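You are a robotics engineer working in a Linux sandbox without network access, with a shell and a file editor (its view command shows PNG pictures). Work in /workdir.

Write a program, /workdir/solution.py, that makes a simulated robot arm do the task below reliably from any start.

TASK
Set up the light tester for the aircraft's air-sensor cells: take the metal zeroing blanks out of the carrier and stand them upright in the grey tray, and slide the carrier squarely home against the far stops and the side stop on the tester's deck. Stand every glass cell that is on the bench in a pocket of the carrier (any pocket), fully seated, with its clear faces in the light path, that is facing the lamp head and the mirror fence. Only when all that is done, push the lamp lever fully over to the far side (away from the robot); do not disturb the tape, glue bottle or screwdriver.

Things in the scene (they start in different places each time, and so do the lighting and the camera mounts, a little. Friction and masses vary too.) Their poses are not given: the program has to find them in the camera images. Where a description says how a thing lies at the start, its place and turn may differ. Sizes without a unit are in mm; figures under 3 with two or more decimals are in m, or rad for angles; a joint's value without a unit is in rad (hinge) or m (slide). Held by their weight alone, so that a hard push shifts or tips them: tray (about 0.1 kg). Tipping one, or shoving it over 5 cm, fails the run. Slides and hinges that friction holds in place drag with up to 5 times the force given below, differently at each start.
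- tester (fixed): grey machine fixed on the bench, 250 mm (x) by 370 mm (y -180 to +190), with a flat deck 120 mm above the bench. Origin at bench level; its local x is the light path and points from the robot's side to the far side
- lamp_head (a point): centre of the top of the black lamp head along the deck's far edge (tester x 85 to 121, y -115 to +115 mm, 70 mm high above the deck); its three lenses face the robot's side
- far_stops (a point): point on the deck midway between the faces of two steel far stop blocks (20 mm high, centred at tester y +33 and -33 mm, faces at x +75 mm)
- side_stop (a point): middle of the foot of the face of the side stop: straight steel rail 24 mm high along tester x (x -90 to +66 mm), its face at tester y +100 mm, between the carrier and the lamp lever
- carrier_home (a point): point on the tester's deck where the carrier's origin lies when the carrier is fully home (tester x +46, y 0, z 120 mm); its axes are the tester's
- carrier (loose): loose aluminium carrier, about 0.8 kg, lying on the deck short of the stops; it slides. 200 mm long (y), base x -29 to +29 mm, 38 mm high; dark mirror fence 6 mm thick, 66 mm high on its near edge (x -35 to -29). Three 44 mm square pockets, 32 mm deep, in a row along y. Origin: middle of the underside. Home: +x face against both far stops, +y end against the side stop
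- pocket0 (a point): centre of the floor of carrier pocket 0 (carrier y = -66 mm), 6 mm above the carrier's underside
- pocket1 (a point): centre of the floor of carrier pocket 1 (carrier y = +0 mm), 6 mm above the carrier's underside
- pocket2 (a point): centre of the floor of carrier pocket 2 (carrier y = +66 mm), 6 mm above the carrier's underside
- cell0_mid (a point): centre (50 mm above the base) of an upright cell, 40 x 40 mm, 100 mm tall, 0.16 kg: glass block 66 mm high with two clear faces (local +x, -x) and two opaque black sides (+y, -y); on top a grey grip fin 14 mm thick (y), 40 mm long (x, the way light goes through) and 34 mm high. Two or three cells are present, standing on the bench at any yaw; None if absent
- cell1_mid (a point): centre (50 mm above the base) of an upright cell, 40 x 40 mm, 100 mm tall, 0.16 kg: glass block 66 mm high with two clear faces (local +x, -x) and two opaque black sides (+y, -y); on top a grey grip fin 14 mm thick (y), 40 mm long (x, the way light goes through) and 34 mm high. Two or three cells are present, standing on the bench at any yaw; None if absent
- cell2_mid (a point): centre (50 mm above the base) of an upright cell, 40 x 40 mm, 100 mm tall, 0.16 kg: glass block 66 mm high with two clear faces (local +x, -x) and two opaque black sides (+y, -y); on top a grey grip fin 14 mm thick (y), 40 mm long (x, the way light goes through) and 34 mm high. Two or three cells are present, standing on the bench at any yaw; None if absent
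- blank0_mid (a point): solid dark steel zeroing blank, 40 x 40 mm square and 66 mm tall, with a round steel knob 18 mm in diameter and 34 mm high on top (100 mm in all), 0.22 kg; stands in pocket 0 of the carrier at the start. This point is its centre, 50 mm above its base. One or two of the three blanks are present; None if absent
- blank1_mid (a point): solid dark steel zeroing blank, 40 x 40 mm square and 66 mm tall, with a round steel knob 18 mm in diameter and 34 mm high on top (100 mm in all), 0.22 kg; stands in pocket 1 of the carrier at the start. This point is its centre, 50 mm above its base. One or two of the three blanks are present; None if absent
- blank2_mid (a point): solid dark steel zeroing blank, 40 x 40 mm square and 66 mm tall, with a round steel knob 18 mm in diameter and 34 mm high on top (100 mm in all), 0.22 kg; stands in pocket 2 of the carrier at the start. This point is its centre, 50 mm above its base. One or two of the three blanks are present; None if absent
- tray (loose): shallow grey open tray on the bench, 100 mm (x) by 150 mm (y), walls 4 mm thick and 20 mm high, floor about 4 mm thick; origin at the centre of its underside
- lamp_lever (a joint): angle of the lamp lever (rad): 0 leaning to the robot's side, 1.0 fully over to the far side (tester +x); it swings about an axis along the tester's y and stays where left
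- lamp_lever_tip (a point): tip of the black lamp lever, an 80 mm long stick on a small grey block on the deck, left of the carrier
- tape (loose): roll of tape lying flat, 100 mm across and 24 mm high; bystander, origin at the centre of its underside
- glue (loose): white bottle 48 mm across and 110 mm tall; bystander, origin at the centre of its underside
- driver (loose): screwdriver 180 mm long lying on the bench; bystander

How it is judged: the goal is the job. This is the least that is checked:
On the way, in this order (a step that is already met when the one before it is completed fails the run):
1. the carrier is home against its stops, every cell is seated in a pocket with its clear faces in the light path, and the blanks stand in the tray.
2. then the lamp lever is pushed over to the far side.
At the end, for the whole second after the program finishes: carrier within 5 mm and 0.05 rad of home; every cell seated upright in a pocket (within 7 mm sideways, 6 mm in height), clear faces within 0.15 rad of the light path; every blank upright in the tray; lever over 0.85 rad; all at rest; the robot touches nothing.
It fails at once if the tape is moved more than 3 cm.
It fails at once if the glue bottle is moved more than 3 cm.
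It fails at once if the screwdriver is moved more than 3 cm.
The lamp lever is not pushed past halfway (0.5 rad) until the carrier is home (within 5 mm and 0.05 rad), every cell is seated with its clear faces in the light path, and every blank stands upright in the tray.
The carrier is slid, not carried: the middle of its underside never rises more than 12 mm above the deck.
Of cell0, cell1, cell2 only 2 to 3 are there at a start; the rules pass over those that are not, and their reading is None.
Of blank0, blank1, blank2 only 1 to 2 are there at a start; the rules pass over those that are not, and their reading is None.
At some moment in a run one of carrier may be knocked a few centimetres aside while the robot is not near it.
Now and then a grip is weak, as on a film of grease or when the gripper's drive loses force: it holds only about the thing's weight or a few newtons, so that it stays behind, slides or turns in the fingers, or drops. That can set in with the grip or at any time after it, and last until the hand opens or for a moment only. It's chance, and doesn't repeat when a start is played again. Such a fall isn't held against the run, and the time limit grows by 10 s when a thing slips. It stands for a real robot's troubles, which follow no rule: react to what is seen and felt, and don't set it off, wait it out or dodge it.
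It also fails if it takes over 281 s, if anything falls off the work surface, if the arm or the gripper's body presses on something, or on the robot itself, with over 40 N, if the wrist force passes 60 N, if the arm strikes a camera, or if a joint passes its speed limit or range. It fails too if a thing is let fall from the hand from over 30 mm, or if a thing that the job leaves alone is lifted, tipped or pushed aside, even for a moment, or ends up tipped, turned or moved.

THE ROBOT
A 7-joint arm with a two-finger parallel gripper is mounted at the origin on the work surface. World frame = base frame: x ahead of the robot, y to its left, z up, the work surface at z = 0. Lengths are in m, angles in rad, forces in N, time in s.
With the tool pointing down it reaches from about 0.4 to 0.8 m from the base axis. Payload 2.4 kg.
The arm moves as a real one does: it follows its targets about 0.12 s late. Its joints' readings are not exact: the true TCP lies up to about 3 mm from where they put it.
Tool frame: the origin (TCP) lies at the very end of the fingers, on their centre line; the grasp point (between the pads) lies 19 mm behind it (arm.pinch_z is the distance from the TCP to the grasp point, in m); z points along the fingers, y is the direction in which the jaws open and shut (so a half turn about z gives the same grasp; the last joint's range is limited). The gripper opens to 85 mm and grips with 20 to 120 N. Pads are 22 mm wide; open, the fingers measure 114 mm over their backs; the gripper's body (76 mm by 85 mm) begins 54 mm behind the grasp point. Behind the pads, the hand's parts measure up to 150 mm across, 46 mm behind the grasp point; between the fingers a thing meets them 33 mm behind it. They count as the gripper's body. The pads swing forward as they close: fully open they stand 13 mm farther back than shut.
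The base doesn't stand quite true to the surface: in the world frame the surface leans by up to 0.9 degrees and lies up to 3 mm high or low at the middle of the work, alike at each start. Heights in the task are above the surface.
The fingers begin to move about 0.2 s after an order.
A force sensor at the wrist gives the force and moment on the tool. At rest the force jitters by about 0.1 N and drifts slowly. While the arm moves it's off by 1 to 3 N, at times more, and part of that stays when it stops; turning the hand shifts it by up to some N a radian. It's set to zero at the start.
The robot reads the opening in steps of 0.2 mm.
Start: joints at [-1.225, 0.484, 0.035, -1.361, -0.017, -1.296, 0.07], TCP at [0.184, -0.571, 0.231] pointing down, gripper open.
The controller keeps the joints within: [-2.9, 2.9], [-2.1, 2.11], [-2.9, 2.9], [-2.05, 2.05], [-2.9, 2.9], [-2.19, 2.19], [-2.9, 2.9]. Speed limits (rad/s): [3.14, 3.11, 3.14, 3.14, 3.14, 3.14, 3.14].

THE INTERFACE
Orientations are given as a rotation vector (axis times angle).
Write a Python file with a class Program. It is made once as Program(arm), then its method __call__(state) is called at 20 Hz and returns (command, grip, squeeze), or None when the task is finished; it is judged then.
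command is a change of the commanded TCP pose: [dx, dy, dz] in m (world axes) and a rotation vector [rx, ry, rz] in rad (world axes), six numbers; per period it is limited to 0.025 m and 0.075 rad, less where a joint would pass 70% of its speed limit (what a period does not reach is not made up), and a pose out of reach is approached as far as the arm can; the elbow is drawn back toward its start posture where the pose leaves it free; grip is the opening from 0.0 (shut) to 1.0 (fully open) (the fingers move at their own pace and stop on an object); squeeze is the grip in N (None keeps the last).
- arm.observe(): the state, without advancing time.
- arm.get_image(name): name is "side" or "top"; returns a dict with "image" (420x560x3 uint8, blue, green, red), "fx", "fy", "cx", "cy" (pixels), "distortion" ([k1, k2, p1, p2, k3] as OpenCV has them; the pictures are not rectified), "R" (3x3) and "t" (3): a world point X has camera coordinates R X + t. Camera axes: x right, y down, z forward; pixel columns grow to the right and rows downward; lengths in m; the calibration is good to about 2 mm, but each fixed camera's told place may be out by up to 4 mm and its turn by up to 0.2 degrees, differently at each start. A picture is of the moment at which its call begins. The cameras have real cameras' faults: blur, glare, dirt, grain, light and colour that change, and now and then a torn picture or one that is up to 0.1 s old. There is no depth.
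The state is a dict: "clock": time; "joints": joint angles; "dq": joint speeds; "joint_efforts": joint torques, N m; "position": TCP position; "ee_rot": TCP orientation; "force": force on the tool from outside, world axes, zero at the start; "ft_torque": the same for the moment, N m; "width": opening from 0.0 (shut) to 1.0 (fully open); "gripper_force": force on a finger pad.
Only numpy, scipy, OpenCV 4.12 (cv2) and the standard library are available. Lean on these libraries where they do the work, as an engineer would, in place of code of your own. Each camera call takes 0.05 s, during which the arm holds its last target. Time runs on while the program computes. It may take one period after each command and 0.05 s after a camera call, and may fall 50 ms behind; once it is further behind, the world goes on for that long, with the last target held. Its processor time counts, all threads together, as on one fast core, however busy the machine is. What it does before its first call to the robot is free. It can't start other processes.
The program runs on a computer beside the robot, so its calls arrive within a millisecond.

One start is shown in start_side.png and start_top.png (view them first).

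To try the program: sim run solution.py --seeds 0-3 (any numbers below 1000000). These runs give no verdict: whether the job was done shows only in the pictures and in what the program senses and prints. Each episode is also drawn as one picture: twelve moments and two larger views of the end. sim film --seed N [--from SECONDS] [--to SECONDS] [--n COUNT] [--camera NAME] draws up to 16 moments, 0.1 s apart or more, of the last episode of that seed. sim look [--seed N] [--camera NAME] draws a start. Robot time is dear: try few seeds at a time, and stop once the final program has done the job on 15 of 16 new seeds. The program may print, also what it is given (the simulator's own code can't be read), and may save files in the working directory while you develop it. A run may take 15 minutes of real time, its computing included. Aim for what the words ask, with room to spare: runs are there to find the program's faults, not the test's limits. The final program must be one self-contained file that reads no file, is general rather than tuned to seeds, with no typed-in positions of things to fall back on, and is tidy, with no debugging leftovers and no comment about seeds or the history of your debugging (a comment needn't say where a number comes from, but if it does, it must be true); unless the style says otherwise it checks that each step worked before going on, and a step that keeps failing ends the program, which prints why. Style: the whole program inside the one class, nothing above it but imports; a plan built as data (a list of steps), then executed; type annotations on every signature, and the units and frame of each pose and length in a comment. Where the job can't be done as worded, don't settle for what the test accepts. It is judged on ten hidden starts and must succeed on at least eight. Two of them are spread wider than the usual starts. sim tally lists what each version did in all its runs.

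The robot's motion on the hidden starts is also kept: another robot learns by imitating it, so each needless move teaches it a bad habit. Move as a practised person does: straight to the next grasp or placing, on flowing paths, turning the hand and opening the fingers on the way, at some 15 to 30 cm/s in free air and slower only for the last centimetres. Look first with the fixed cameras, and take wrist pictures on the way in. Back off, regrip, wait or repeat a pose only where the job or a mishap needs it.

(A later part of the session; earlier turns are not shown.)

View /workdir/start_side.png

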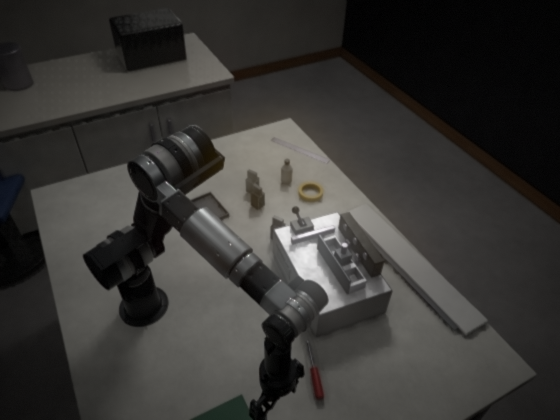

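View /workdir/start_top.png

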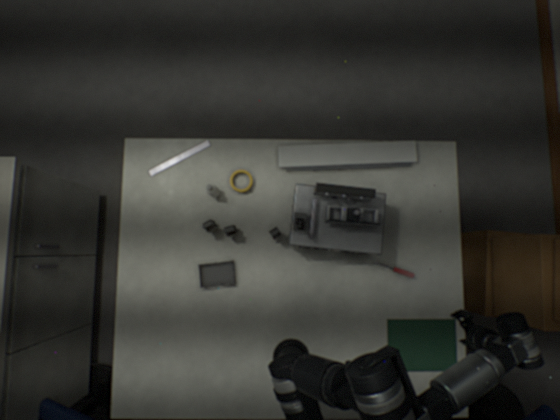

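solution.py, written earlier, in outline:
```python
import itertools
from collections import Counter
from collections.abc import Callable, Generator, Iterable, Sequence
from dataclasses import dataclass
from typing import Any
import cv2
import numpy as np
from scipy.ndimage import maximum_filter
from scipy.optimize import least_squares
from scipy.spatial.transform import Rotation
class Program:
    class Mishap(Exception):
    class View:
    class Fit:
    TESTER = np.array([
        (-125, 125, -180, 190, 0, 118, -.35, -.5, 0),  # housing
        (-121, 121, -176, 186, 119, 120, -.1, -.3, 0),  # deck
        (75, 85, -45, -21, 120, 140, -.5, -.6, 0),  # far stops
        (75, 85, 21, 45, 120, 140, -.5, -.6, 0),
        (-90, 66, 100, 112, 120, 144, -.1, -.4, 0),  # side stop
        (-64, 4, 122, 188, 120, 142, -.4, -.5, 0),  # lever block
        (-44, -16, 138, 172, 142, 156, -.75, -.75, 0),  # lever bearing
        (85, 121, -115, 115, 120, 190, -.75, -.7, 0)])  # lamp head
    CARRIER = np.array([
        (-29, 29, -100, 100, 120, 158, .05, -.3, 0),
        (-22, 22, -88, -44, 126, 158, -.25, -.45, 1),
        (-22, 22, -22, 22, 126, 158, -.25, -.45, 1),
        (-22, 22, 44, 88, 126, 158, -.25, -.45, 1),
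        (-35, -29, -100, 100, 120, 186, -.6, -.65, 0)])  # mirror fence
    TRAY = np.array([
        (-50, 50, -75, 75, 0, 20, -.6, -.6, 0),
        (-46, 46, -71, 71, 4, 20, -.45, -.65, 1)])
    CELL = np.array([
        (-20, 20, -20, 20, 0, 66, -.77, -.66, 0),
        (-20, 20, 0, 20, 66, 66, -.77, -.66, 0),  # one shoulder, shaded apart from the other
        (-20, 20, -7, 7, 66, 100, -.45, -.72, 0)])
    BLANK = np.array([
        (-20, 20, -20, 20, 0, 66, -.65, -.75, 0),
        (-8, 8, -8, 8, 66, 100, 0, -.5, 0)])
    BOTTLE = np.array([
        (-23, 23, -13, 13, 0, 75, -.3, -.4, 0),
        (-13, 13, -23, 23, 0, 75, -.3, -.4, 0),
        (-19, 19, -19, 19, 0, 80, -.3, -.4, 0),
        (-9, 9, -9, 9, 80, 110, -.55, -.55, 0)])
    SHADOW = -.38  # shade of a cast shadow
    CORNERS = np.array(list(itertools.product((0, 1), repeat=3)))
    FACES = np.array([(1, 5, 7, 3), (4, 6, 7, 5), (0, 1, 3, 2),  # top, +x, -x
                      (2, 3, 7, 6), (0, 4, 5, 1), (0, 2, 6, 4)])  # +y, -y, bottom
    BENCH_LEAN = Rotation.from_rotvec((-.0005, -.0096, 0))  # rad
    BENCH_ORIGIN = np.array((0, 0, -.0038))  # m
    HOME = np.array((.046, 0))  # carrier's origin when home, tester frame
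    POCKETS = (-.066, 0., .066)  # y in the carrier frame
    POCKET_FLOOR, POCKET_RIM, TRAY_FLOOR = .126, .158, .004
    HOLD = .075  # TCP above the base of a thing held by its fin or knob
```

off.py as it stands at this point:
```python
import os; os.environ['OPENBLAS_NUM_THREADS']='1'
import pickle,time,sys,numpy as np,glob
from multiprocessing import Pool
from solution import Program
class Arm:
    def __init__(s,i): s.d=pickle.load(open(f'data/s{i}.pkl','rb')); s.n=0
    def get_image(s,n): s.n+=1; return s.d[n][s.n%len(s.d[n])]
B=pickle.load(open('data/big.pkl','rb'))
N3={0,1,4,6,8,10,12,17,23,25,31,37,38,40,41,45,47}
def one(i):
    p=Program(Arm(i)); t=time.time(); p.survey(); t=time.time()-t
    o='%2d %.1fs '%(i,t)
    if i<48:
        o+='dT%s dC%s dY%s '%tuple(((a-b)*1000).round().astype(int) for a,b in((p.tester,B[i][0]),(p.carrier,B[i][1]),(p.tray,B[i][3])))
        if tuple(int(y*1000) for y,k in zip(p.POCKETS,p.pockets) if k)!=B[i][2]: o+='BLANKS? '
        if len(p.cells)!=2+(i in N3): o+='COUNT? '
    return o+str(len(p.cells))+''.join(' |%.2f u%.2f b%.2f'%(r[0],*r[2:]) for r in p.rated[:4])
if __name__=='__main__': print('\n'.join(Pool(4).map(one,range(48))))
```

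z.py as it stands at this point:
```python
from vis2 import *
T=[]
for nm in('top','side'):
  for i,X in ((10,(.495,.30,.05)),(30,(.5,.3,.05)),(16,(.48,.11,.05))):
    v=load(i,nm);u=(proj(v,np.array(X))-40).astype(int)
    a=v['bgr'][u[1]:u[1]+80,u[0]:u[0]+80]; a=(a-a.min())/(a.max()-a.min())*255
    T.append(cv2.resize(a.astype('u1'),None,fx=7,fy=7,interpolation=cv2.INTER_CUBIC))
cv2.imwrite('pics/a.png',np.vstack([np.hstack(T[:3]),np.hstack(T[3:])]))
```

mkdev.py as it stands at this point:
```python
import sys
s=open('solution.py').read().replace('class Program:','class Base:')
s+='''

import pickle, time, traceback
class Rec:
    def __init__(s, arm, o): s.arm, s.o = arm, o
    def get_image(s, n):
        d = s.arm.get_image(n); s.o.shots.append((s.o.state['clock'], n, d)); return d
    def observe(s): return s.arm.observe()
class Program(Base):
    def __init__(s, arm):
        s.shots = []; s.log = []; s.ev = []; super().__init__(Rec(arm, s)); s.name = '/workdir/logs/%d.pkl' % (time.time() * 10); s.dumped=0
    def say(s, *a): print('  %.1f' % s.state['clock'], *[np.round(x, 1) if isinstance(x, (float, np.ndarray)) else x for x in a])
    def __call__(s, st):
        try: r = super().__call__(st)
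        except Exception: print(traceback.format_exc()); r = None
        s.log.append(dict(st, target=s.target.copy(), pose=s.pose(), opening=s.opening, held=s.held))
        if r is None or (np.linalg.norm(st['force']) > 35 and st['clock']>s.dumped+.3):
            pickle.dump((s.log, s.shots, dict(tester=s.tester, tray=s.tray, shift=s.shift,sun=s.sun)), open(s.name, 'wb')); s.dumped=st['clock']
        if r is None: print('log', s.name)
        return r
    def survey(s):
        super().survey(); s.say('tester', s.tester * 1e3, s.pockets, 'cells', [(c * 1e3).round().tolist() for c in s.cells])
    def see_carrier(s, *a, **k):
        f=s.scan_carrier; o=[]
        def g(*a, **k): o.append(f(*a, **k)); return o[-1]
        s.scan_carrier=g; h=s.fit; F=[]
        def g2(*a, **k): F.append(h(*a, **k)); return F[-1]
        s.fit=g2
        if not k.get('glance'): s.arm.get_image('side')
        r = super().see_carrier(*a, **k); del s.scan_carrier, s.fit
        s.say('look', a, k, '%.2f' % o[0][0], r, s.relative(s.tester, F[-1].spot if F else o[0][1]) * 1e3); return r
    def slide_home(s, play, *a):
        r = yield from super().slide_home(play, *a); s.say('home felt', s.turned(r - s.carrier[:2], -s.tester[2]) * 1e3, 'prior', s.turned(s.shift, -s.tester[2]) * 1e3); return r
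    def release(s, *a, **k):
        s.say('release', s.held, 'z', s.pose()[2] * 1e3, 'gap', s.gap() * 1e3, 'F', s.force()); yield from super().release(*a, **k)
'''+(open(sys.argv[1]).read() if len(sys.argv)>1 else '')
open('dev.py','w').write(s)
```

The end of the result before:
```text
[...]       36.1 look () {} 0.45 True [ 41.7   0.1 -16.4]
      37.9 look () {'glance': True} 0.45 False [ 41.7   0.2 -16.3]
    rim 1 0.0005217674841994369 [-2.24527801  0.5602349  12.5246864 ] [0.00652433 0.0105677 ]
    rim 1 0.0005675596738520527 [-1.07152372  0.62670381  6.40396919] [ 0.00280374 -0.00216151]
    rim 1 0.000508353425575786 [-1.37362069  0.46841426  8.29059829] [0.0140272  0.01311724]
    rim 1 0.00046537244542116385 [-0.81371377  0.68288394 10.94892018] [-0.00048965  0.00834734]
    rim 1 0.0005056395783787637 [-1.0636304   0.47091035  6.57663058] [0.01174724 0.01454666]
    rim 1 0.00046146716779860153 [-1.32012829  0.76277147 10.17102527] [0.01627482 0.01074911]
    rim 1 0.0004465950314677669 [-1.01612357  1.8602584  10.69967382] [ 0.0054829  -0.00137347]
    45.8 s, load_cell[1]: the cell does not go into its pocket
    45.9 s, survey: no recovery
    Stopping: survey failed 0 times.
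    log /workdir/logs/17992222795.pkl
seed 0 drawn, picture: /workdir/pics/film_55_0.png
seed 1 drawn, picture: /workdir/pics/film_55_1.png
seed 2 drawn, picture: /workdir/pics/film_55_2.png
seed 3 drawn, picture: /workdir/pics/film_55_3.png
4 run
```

```bash
cd /workdir; sed -i "s|s.name = '/workdir/logs/%d.pkl' % (time.time() \* 10)|s.name = '/workdir/logs/%d_%d.pkl' % (time.time() % 1e5, time.time_ns() // 1000 % 1000)|" mkdev.py
cat > ov.py <<'E'
import os; os.environ['OPENBLAS_NUM_THREADS']='1'
import pickle,numpy as np,cv2,sys
from solution import Program
class Arm:
    def get_image(s,n): s.i+=1; return s.q[s.i%len(s.q)]
def mk(M):
    p=Program(Arm()); p.tester=M['tester']; p.sun=M.get('sun'); p.tray=M['tray']; return p
def view(p,*d): p.arm.q=d; p.arm.i=-1; return p.look('top' if d[0]['fx']<400 else 'side',len(d))
def tile(p,v,centre,models,w=90,h=70,sc=6):
    u=(p.project(v,np.array(centre))-[w/2,h/2]).astype(int); u=np.maximum(u,0)
    a=cv2.resize(cv2.normalize(v.grey[u[1]:u[1]+h,u[0]:u[0]+w],None,0,255,cv2.NORM_MINMAX).astype('u1'),(w*sc,h*sc),interpolation=cv2.INTER_CUBIC); a=cv2.cvtColor(a,8)
    for b,sp,col in models:
        q=p.project(v,p.corners(b,sp))[:,p.FACES[0]]
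        cv2.polylines(a,list(np.ascontiguousarray((q-u+.5)*sc*16-8,'i4')),True,col,1,cv2.LINE_AA,4)
    return a
def grid(T,n,f):
    while len(T)%n: T.append(T[0]*0)
    cv2.imwrite(f,np.vstack([np.hstack(T[k:k+n]) for k in range(0,len(T),n)]))
if __name__=='__main__':
    L,S,M=pickle.load(open('logs/'+sys.argv[1]+'.pkl','rb')); p=mk(M); T=[]; print(M)
    for t,n,d in S:
        if t>float(sys.argv[2]):
            a=tile(p,view(p,d),p.place(p.tester,(.046,0,.17)),[],sc=5); cv2.putText(a,'%.1f'%t,(5,20),0,.7,(0,255,255),2); T.append(a)
    grid(T[:16],4,'pics/a.png')
E
python3 ov.py 17992222795 27; sim film --seed 1 --from 20.6 --to 23 --n 12 --camera side
```

View /workdir/pics/a.png

View /workdir/pics/film_55_1.png

```text
{'tester': array([ 0.50253079, -0.09153425, -0.19544217]), 'tray': array([0.32617441, 0.39401714, 0.00315913]), 'shift': array([-0.00562421, -0.00257938]), 'sun': array([ 0.33916595, -0.5618154 ])}
picture: /workdir/pics/part_1_1.png
```

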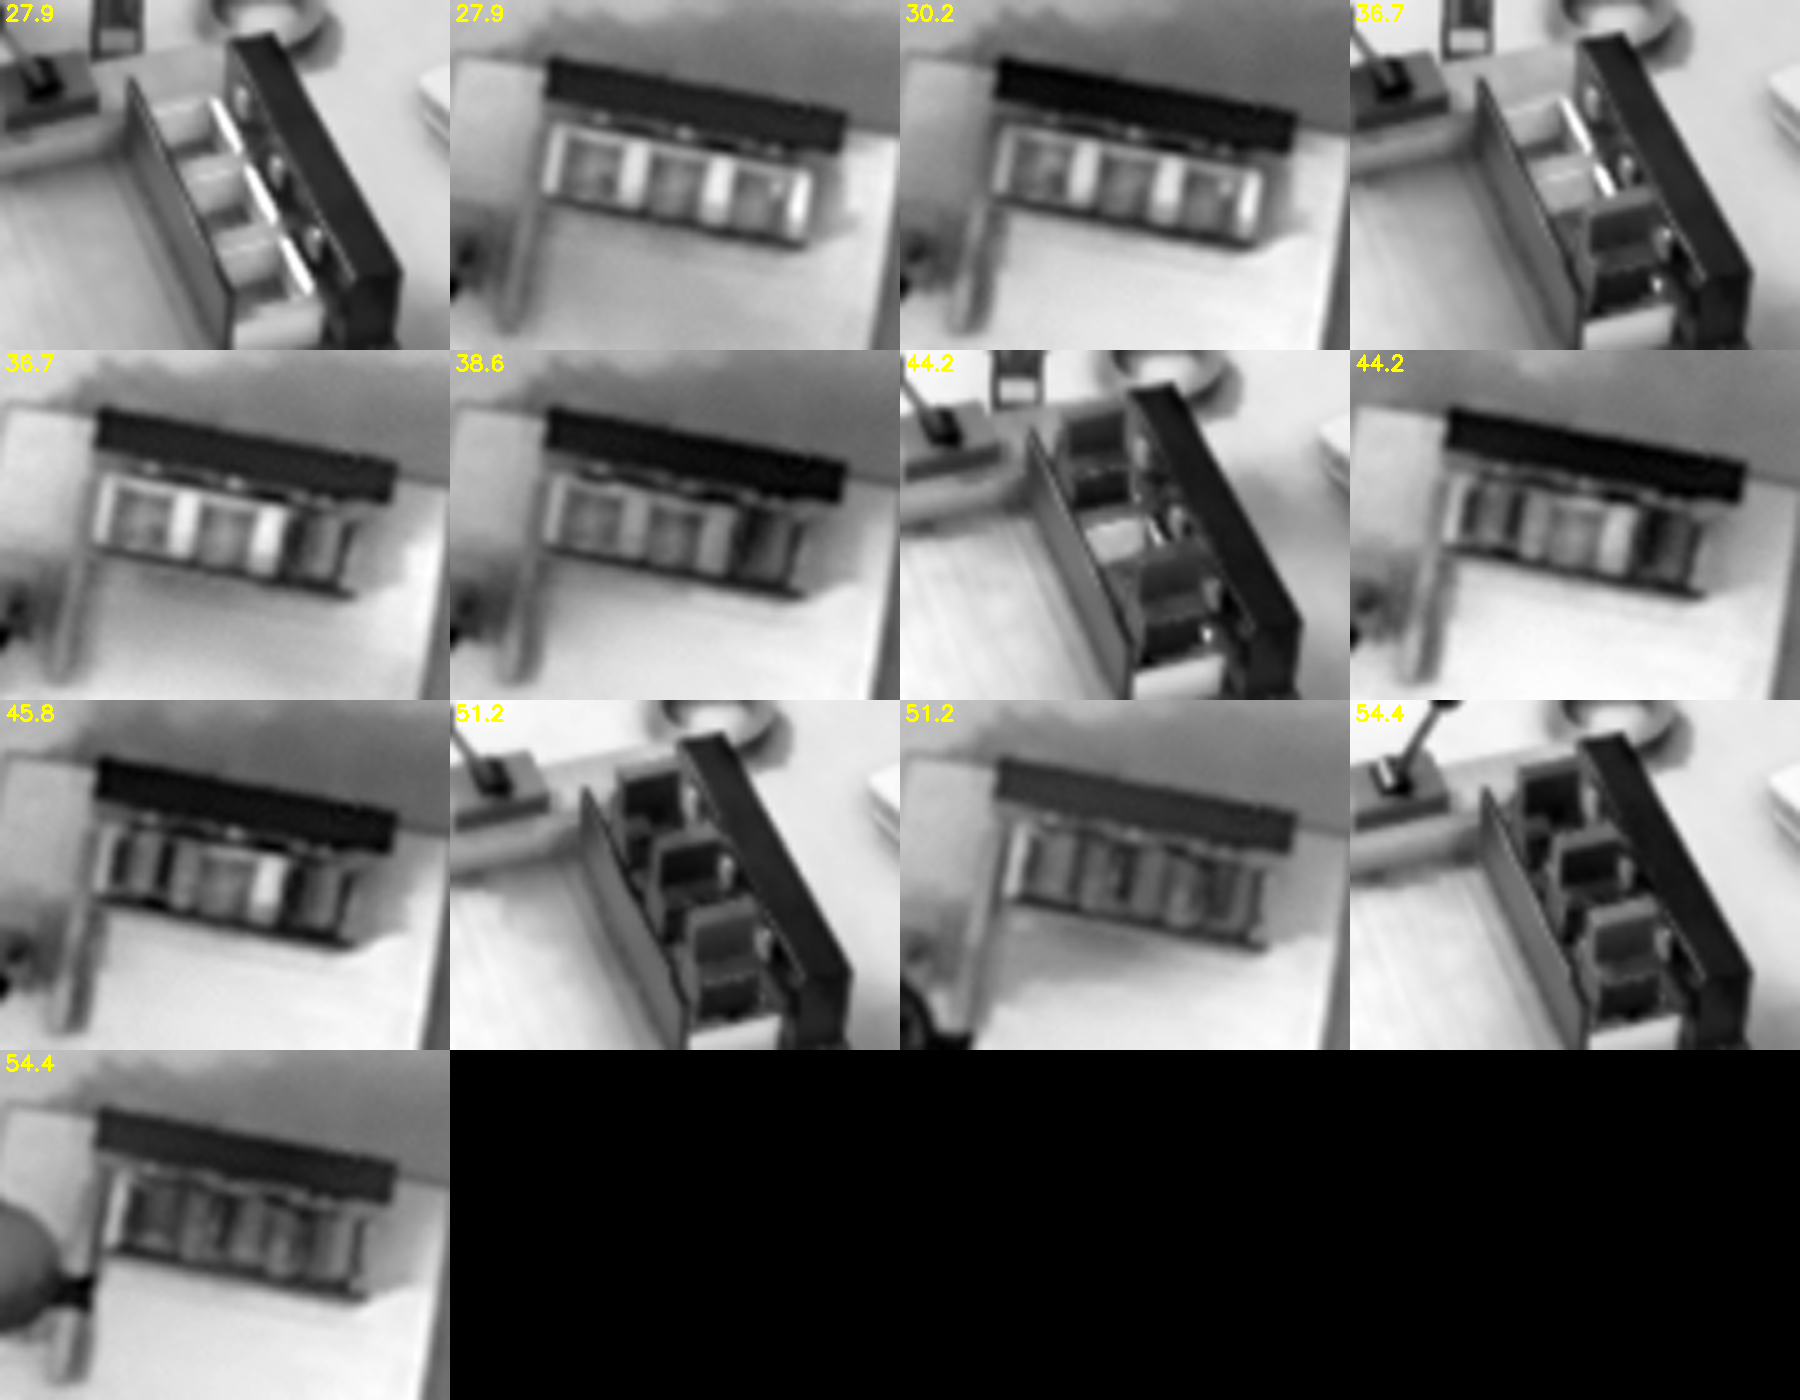

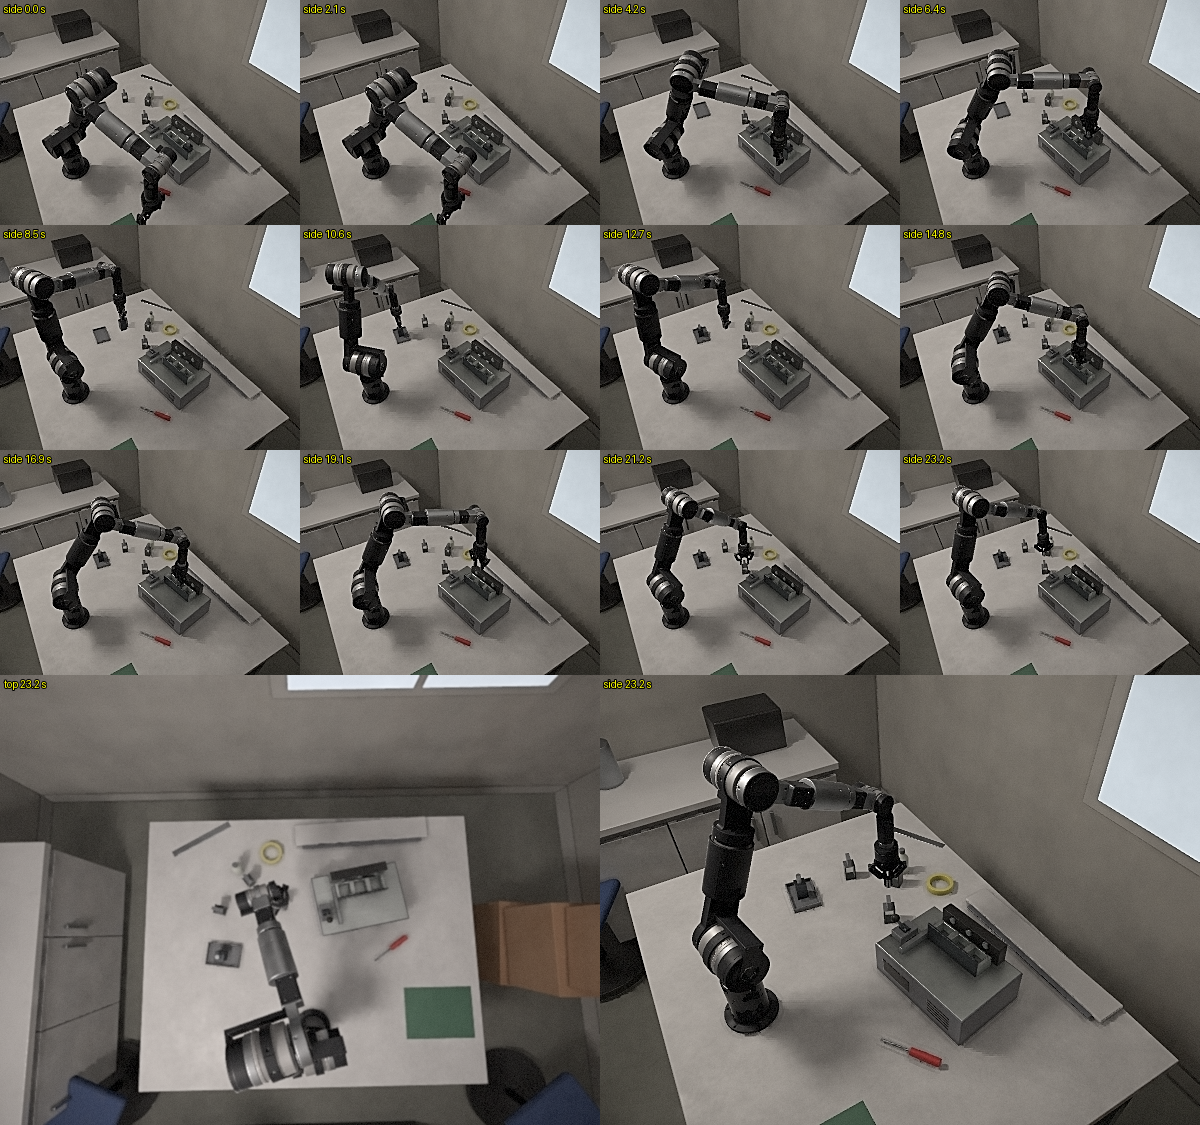

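```bash
cd /workdir; cat > t6.py <<'E'
from off import *
def one(i):
    p=Program(Arm(i)); top=p.look('top',6); side=p.look('side',2); o='%2d'%i; t0=B[i][0]+[.001,0,0]
    sc=p.scan(top,p.TESTER[2:],[(.55,-.25),(.55,.1)],55,np.arange(-.66,.67,.06),floor=.1)[0][1]
    o+=' scan%s'%(p.relative(t0,sc)*1e3).round().astype(int)
    for d in((0,0,0),(0,.007,0),(0,-.007,0),(0,-.012,0),(.005,0,.02),(-.005,0,-.02)):
        f=p.fit(top,p.TESTER,t0+d,rounds=12); r=(p.relative(t0,f.spot)*1e3).round().astype(int); o+=' %s%.2f'%(r if abs(r[:2]).max()>1 else '',f.explained)
    M=p.TESTER[[0,1,5,6,4,3,2,7]]
    s=p.scan(side,p.TESTER[[5,6,4,7]],[t0[:2]],5,[t0[2]],floor=.02)[0]
    f=p.fit(side,p.TESTER[[5,6,4,7]],s[1]); o+=' side %.2f %s %s'%(s[0],(p.relative(t0,s[1])*1e3).round().astype(int),(p.relative(t0,f.spot)*1e3).round().astype(int))
    return o
print('\n'.join(Pool(4).map(one,range(48))))
E
python3 t6.py; python3 - <<'E'
from ov import *
L,S,M=pickle.load(open('logs/17992222796.pkl','rb')); p=mk(M)
v=view(p,*[s[2] for s in S[:6]]); print(M['tester'],p.scan(v,p.TESTER[2:],[(.55,-.25),(.55,.1)],55,np.arange(-.66,.67,.06),floor=.1))
a=p.fit(v,p.TESTER,M['tester']);b=p.fit(v,p.TESTER,np.array([.576,-.216,-.174]));print(a,b)
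c=p.place(p.tester,(0,0,.15)); w=view(p,S[6][2])
grid([tile(p,v,c,[(p.TESTER,a.spot,(0,0,255))],120,90,7),tile(p,v,c,[(p.TESTER,b.spot,(0,255,0))],120,90,7),tile(p,w,c,[(p.TESTER,a.spot,(0,0,255))],120,90,7),tile(p,v,c,[],120,90,7)],2,'pics/a.png')
E
```

View /workdir/pics/a.png

```text
 0 scan[ 1 -3 16] 0.32 0.32 0.32 0.32 0.32 0.32 side 0.51 [-7 -2  0] [ -9 -10  -4]
 1 scan[1 3 4] 0.31 0.31 0.31 0.31 0.31 0.31 side 0.46 [  1 -12   0] [ -3 -16   4]
 2 scan[ -1  -4 -18] 0.40 [  0  11 -11]0.45 0.40 [ 0 -2 -4]0.40 [0 2 0]0.40 0.40 side 0.56 [ 5 11  0] [  3  11 -18]
 3 scan[ -1  -3 -10] 0.30 0.30 0.31 0.31 0.30 0.30 side 0.55 [ -2 -13   0] [ -2 -15   4]
 4 scan[ 2 -4 25] 0.34 0.34 0.34 0.34 0.33 0.34 side 0.35 [ 3 -2  0] [ 1 -4 -5]
 5 scan[  0   4 -29] 0.41 0.41 0.41 0.40 0.41 0.41 side 0.48 [-3  1  0] [-4 -2  4]
 6 scan[  1   1 -10] 0.39 0.39 0.39 0.39 0.39 0.39 side 0.55 [-3  1  0] [-5  2 -7]
 7 scan[ 1  6 11] 0.32 0.32 0.32 [ 0 -3  1]0.30 0.30 0.33 side 0.47 [-11   2   0] [-14   1  -7]
 8 scan[  1   3 -13] 0.35 0.35 0.35 0.35 0.35 0.35 side 0.49 [ 6 -2  0] [ 4 -3 -6]
 9 scan[ 3  2 16] 0.27 0.27 0.27 0.27 0.27 0.27 side 0.43 [-2 -9  0] [-4 -5 12]
10 scan[-1  0  5] 0.33 0.33 0.33 0.33 0.33 0.33 side 0.62 [-3  1  0] [-4 -3  0]
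11 scan[ 0 -1 20] 0.30 0.30 0.30 0.30 0.30 0.30 side 0.49 [-8 -2  0] [-8  1 -2]
12 scan[ 3 -2  9] 0.39 0.38 0.39 0.40 0.38 0.38 side 0.47 [ 3 -1  0] [ 3 -1  0]
13 scan[ -1  -1 -22] 0.34 0.33 0.34 [ 0 -7  6]0.28 0.34 0.33 side 0.59 [-10  -6   0] [-9 -6 -9]
14 scan[  3   4 -30] 0.25 0.25 0.25 0.25 0.25 0.25 side 0.39 [-3 -9  0] [ -3 -11   0]
15 scan[ 2  3 -7] 0.25 0.25 0.25 0.25 0.25 0.25 side 0.53 [-6 -7  0] [ -6 -10 -11]
16 scan[-1  2  6] 0.32 [ 0  2 -1]0.31 [ 0 -2  2]0.33 [ 0 -2  2]0.33 0.33 0.32 side 0.59 [ 4 -6  0] [ 3 -6  9]
17 scan[ 0  3 -5] 0.35 0.35 0.35 [ 0 -8  3]0.28 0.35 0.35 side 0.49 [ 3 -6  0] [  3 -11   1]
18 scan[  2   2 -17] 0.14 0.14 0.14 0.14 0.14 0.14 side 0.50 [0 0 0] [-2 -2 -9]
19 scan[  1   4 -10] 0.30 0.30 0.30 0.30 0.30 0.30 side 0.53 [ 0 -5  0] [-3 -7  3]
20 scan[  0   0 -11] 0.43 0.43 0.43 0.43 0.43 0.43 side 0.63 [-6 -8  0] [-7 -8 -7]
21 scan[ -2   3 -15] 0.39 0.40 0.39 0.39 0.40 0.39 side 0.49 [ -5 -11   0] [ -4 -13  -3]
22 scan[0 3 1] 0.37 0.37 0.37 [ 0 -6  7]0.28 0.35 0.39 side 0.36 [0 0 0] [ 3 -2  4]
23 scan[  0   0 -23] 0.38 0.38 0.38 0.38 0.38 0.38 side 0.56 [-9 -6  0] [-10  -7   3]
24 scan[ 0 -3 11] 0.25 0.24 0.25 0.25 0.24 0.26 side 0.55 [-2 -4  0] [-4 -7 -3]
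25 scan[  1  -1 -27] 0.29 0.29 0.29 0.29 0.29 0.29 side 0.52 [5 2 0] [ 4 -5 13]
26 scan[ 2 -6  2] 0.33 0.33 0.33 [  0 -12   0]0.24 0.33 0.33 side 0.55 [  2 -17   0] [  0 -18 -18]
27 scan[ 2  2 -7] 0.27 0.27 0.27 0.27 0.27 0.27 side 0.58 [ 5 -3  0] [ 3 -4 -5]
28 scan[ -1   3 -29] 0.37 0.37 0.37 [  0 -12   2]0.26 0.37 0.37 side 0.44 [-2 -4  0] [ -1  -7 -17]
29 scan[ 1  6 15] 0.40 0.40 0.40 0.40 0.40 0.40 side 0.60 [ 3 -2  0] [ 1 -4 -4]
30 scan[0 0 3] 0.32 0.32 0.32 0.32 0.32 0.32 side 0.54 [ 0 -9  0] [-2 -9 -9]
31 scan[ 4 -7 17] 0.29 0.29 0.30 [  1 -10   4]0.18 0.30 0.29 side 0.42 [-13  -9   0] [-15  -6   2]
32 scan[  0 -10  15] 0.44 0.44 0.43 [ 0 -5  2]0.39 0.44 0.43 side 0.62 [ 1 -5  0] [  1  -6 -10]
33 scan[ -1   3 -23] 0.38 0.38 0.37 0.37 0.38 0.37 side 0.55 [ 1 -5  0] [ 0 -8  7]
34 scan[ 0  3 -6] 0.35 0.35 0.35 0.35 0.35 0.35 side 0.53 [0 0 0] [-2 -2 -8]
35 scan[  0  -2 -10] 0.22 0.22 0.22 0.22 0.21 0.23 side 0.51 [-6 -7  0] [-11 -10 -15]
36 scan[ -1   1 -17] 0.43 0.43 0.42 0.42 0.43 0.42 side 0.57 [-3  1  0] [-3 -2  2]
37 scan[  0  -4 -26] 0.32 [0 3 2]0.31 0.32 0.32 0.32 0.32 side 0.57 [-3  7  0] [ -5   4 -17]
38 scan[ 0 -4  3] 0.31 0.30 0.31 0.31 0.30 0.30 side 0.48 [-2 -4  0] [-4 -6 -8]
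39 scan[ 0 -4 -3] 0.19 0.19 0.20 0.20 0.19 0.20 side 0.52 [-2 -4  0] [ -5  -8 -15]
40 scan[ 1  0 -4] 0.42 0.42 0.42 0.43 0.42 0.42 side 0.56 [6 7 0] [  6   5 -10]
41 scan[-1  2 -8] 0.36 0.36 0.36 0.36 0.36 0.36 side 0.49 [ 5 -4  0] [ 4 -4 -5]
42 scan[ -1   4 -19] 0.31 0.31 0.31 0.32 0.31 0.31 side 0.42 [ 3 -2  0] [ 1 -2  2]
43 scan[ -1   2 -14] 0.37 0.37 0.37 [ 0 -3  2]0.32 0.37 0.37 side 0.48 [  2 -11   0] [  0 -16  15]
44 scan[ 1  1 -6] 0.34 0.34 0.34 0.34 0.34 0.34 side 0.42 [-5  9  0] [-7  4  5]
45 scan[ 3  5 -9] 0.34 0.34 0.34 [  0 -12   2]0.24 0.34 0.34 side 0.41 [-1 -5  0] [  1  -9 -12]
46 scan[3 2 7] 0.29 0.29 0.29 [  1 -12   8]0.12 0.29 0.29 side 0.36 [5 2 0] [ 6  0 30]
47 scan[ -1   3 -23] 0.37 0.37 0.37 [ 0 -5  1]0.29 0.37 0.36 side 0.43 [-2 -4  0] [ 0 -5 -8]
[ 0.57548687 -0.22746133 -0.16479678] [(0.43876752257347107, array([ 0.57360484, -0.23037731, -0.18      ]))]
Program.Fit(spot=array([ 0.57548687, -0.22746133, -0.16479678]), sun=None, explained=0.4051676742559023, likeness=1.004941463470459) Program.Fit(spot=array([ 0.57700407, -0.21551737, -0.17219082]), sun=None, explained=0.4526655623457063, likeness=1.1023073196411133)
```

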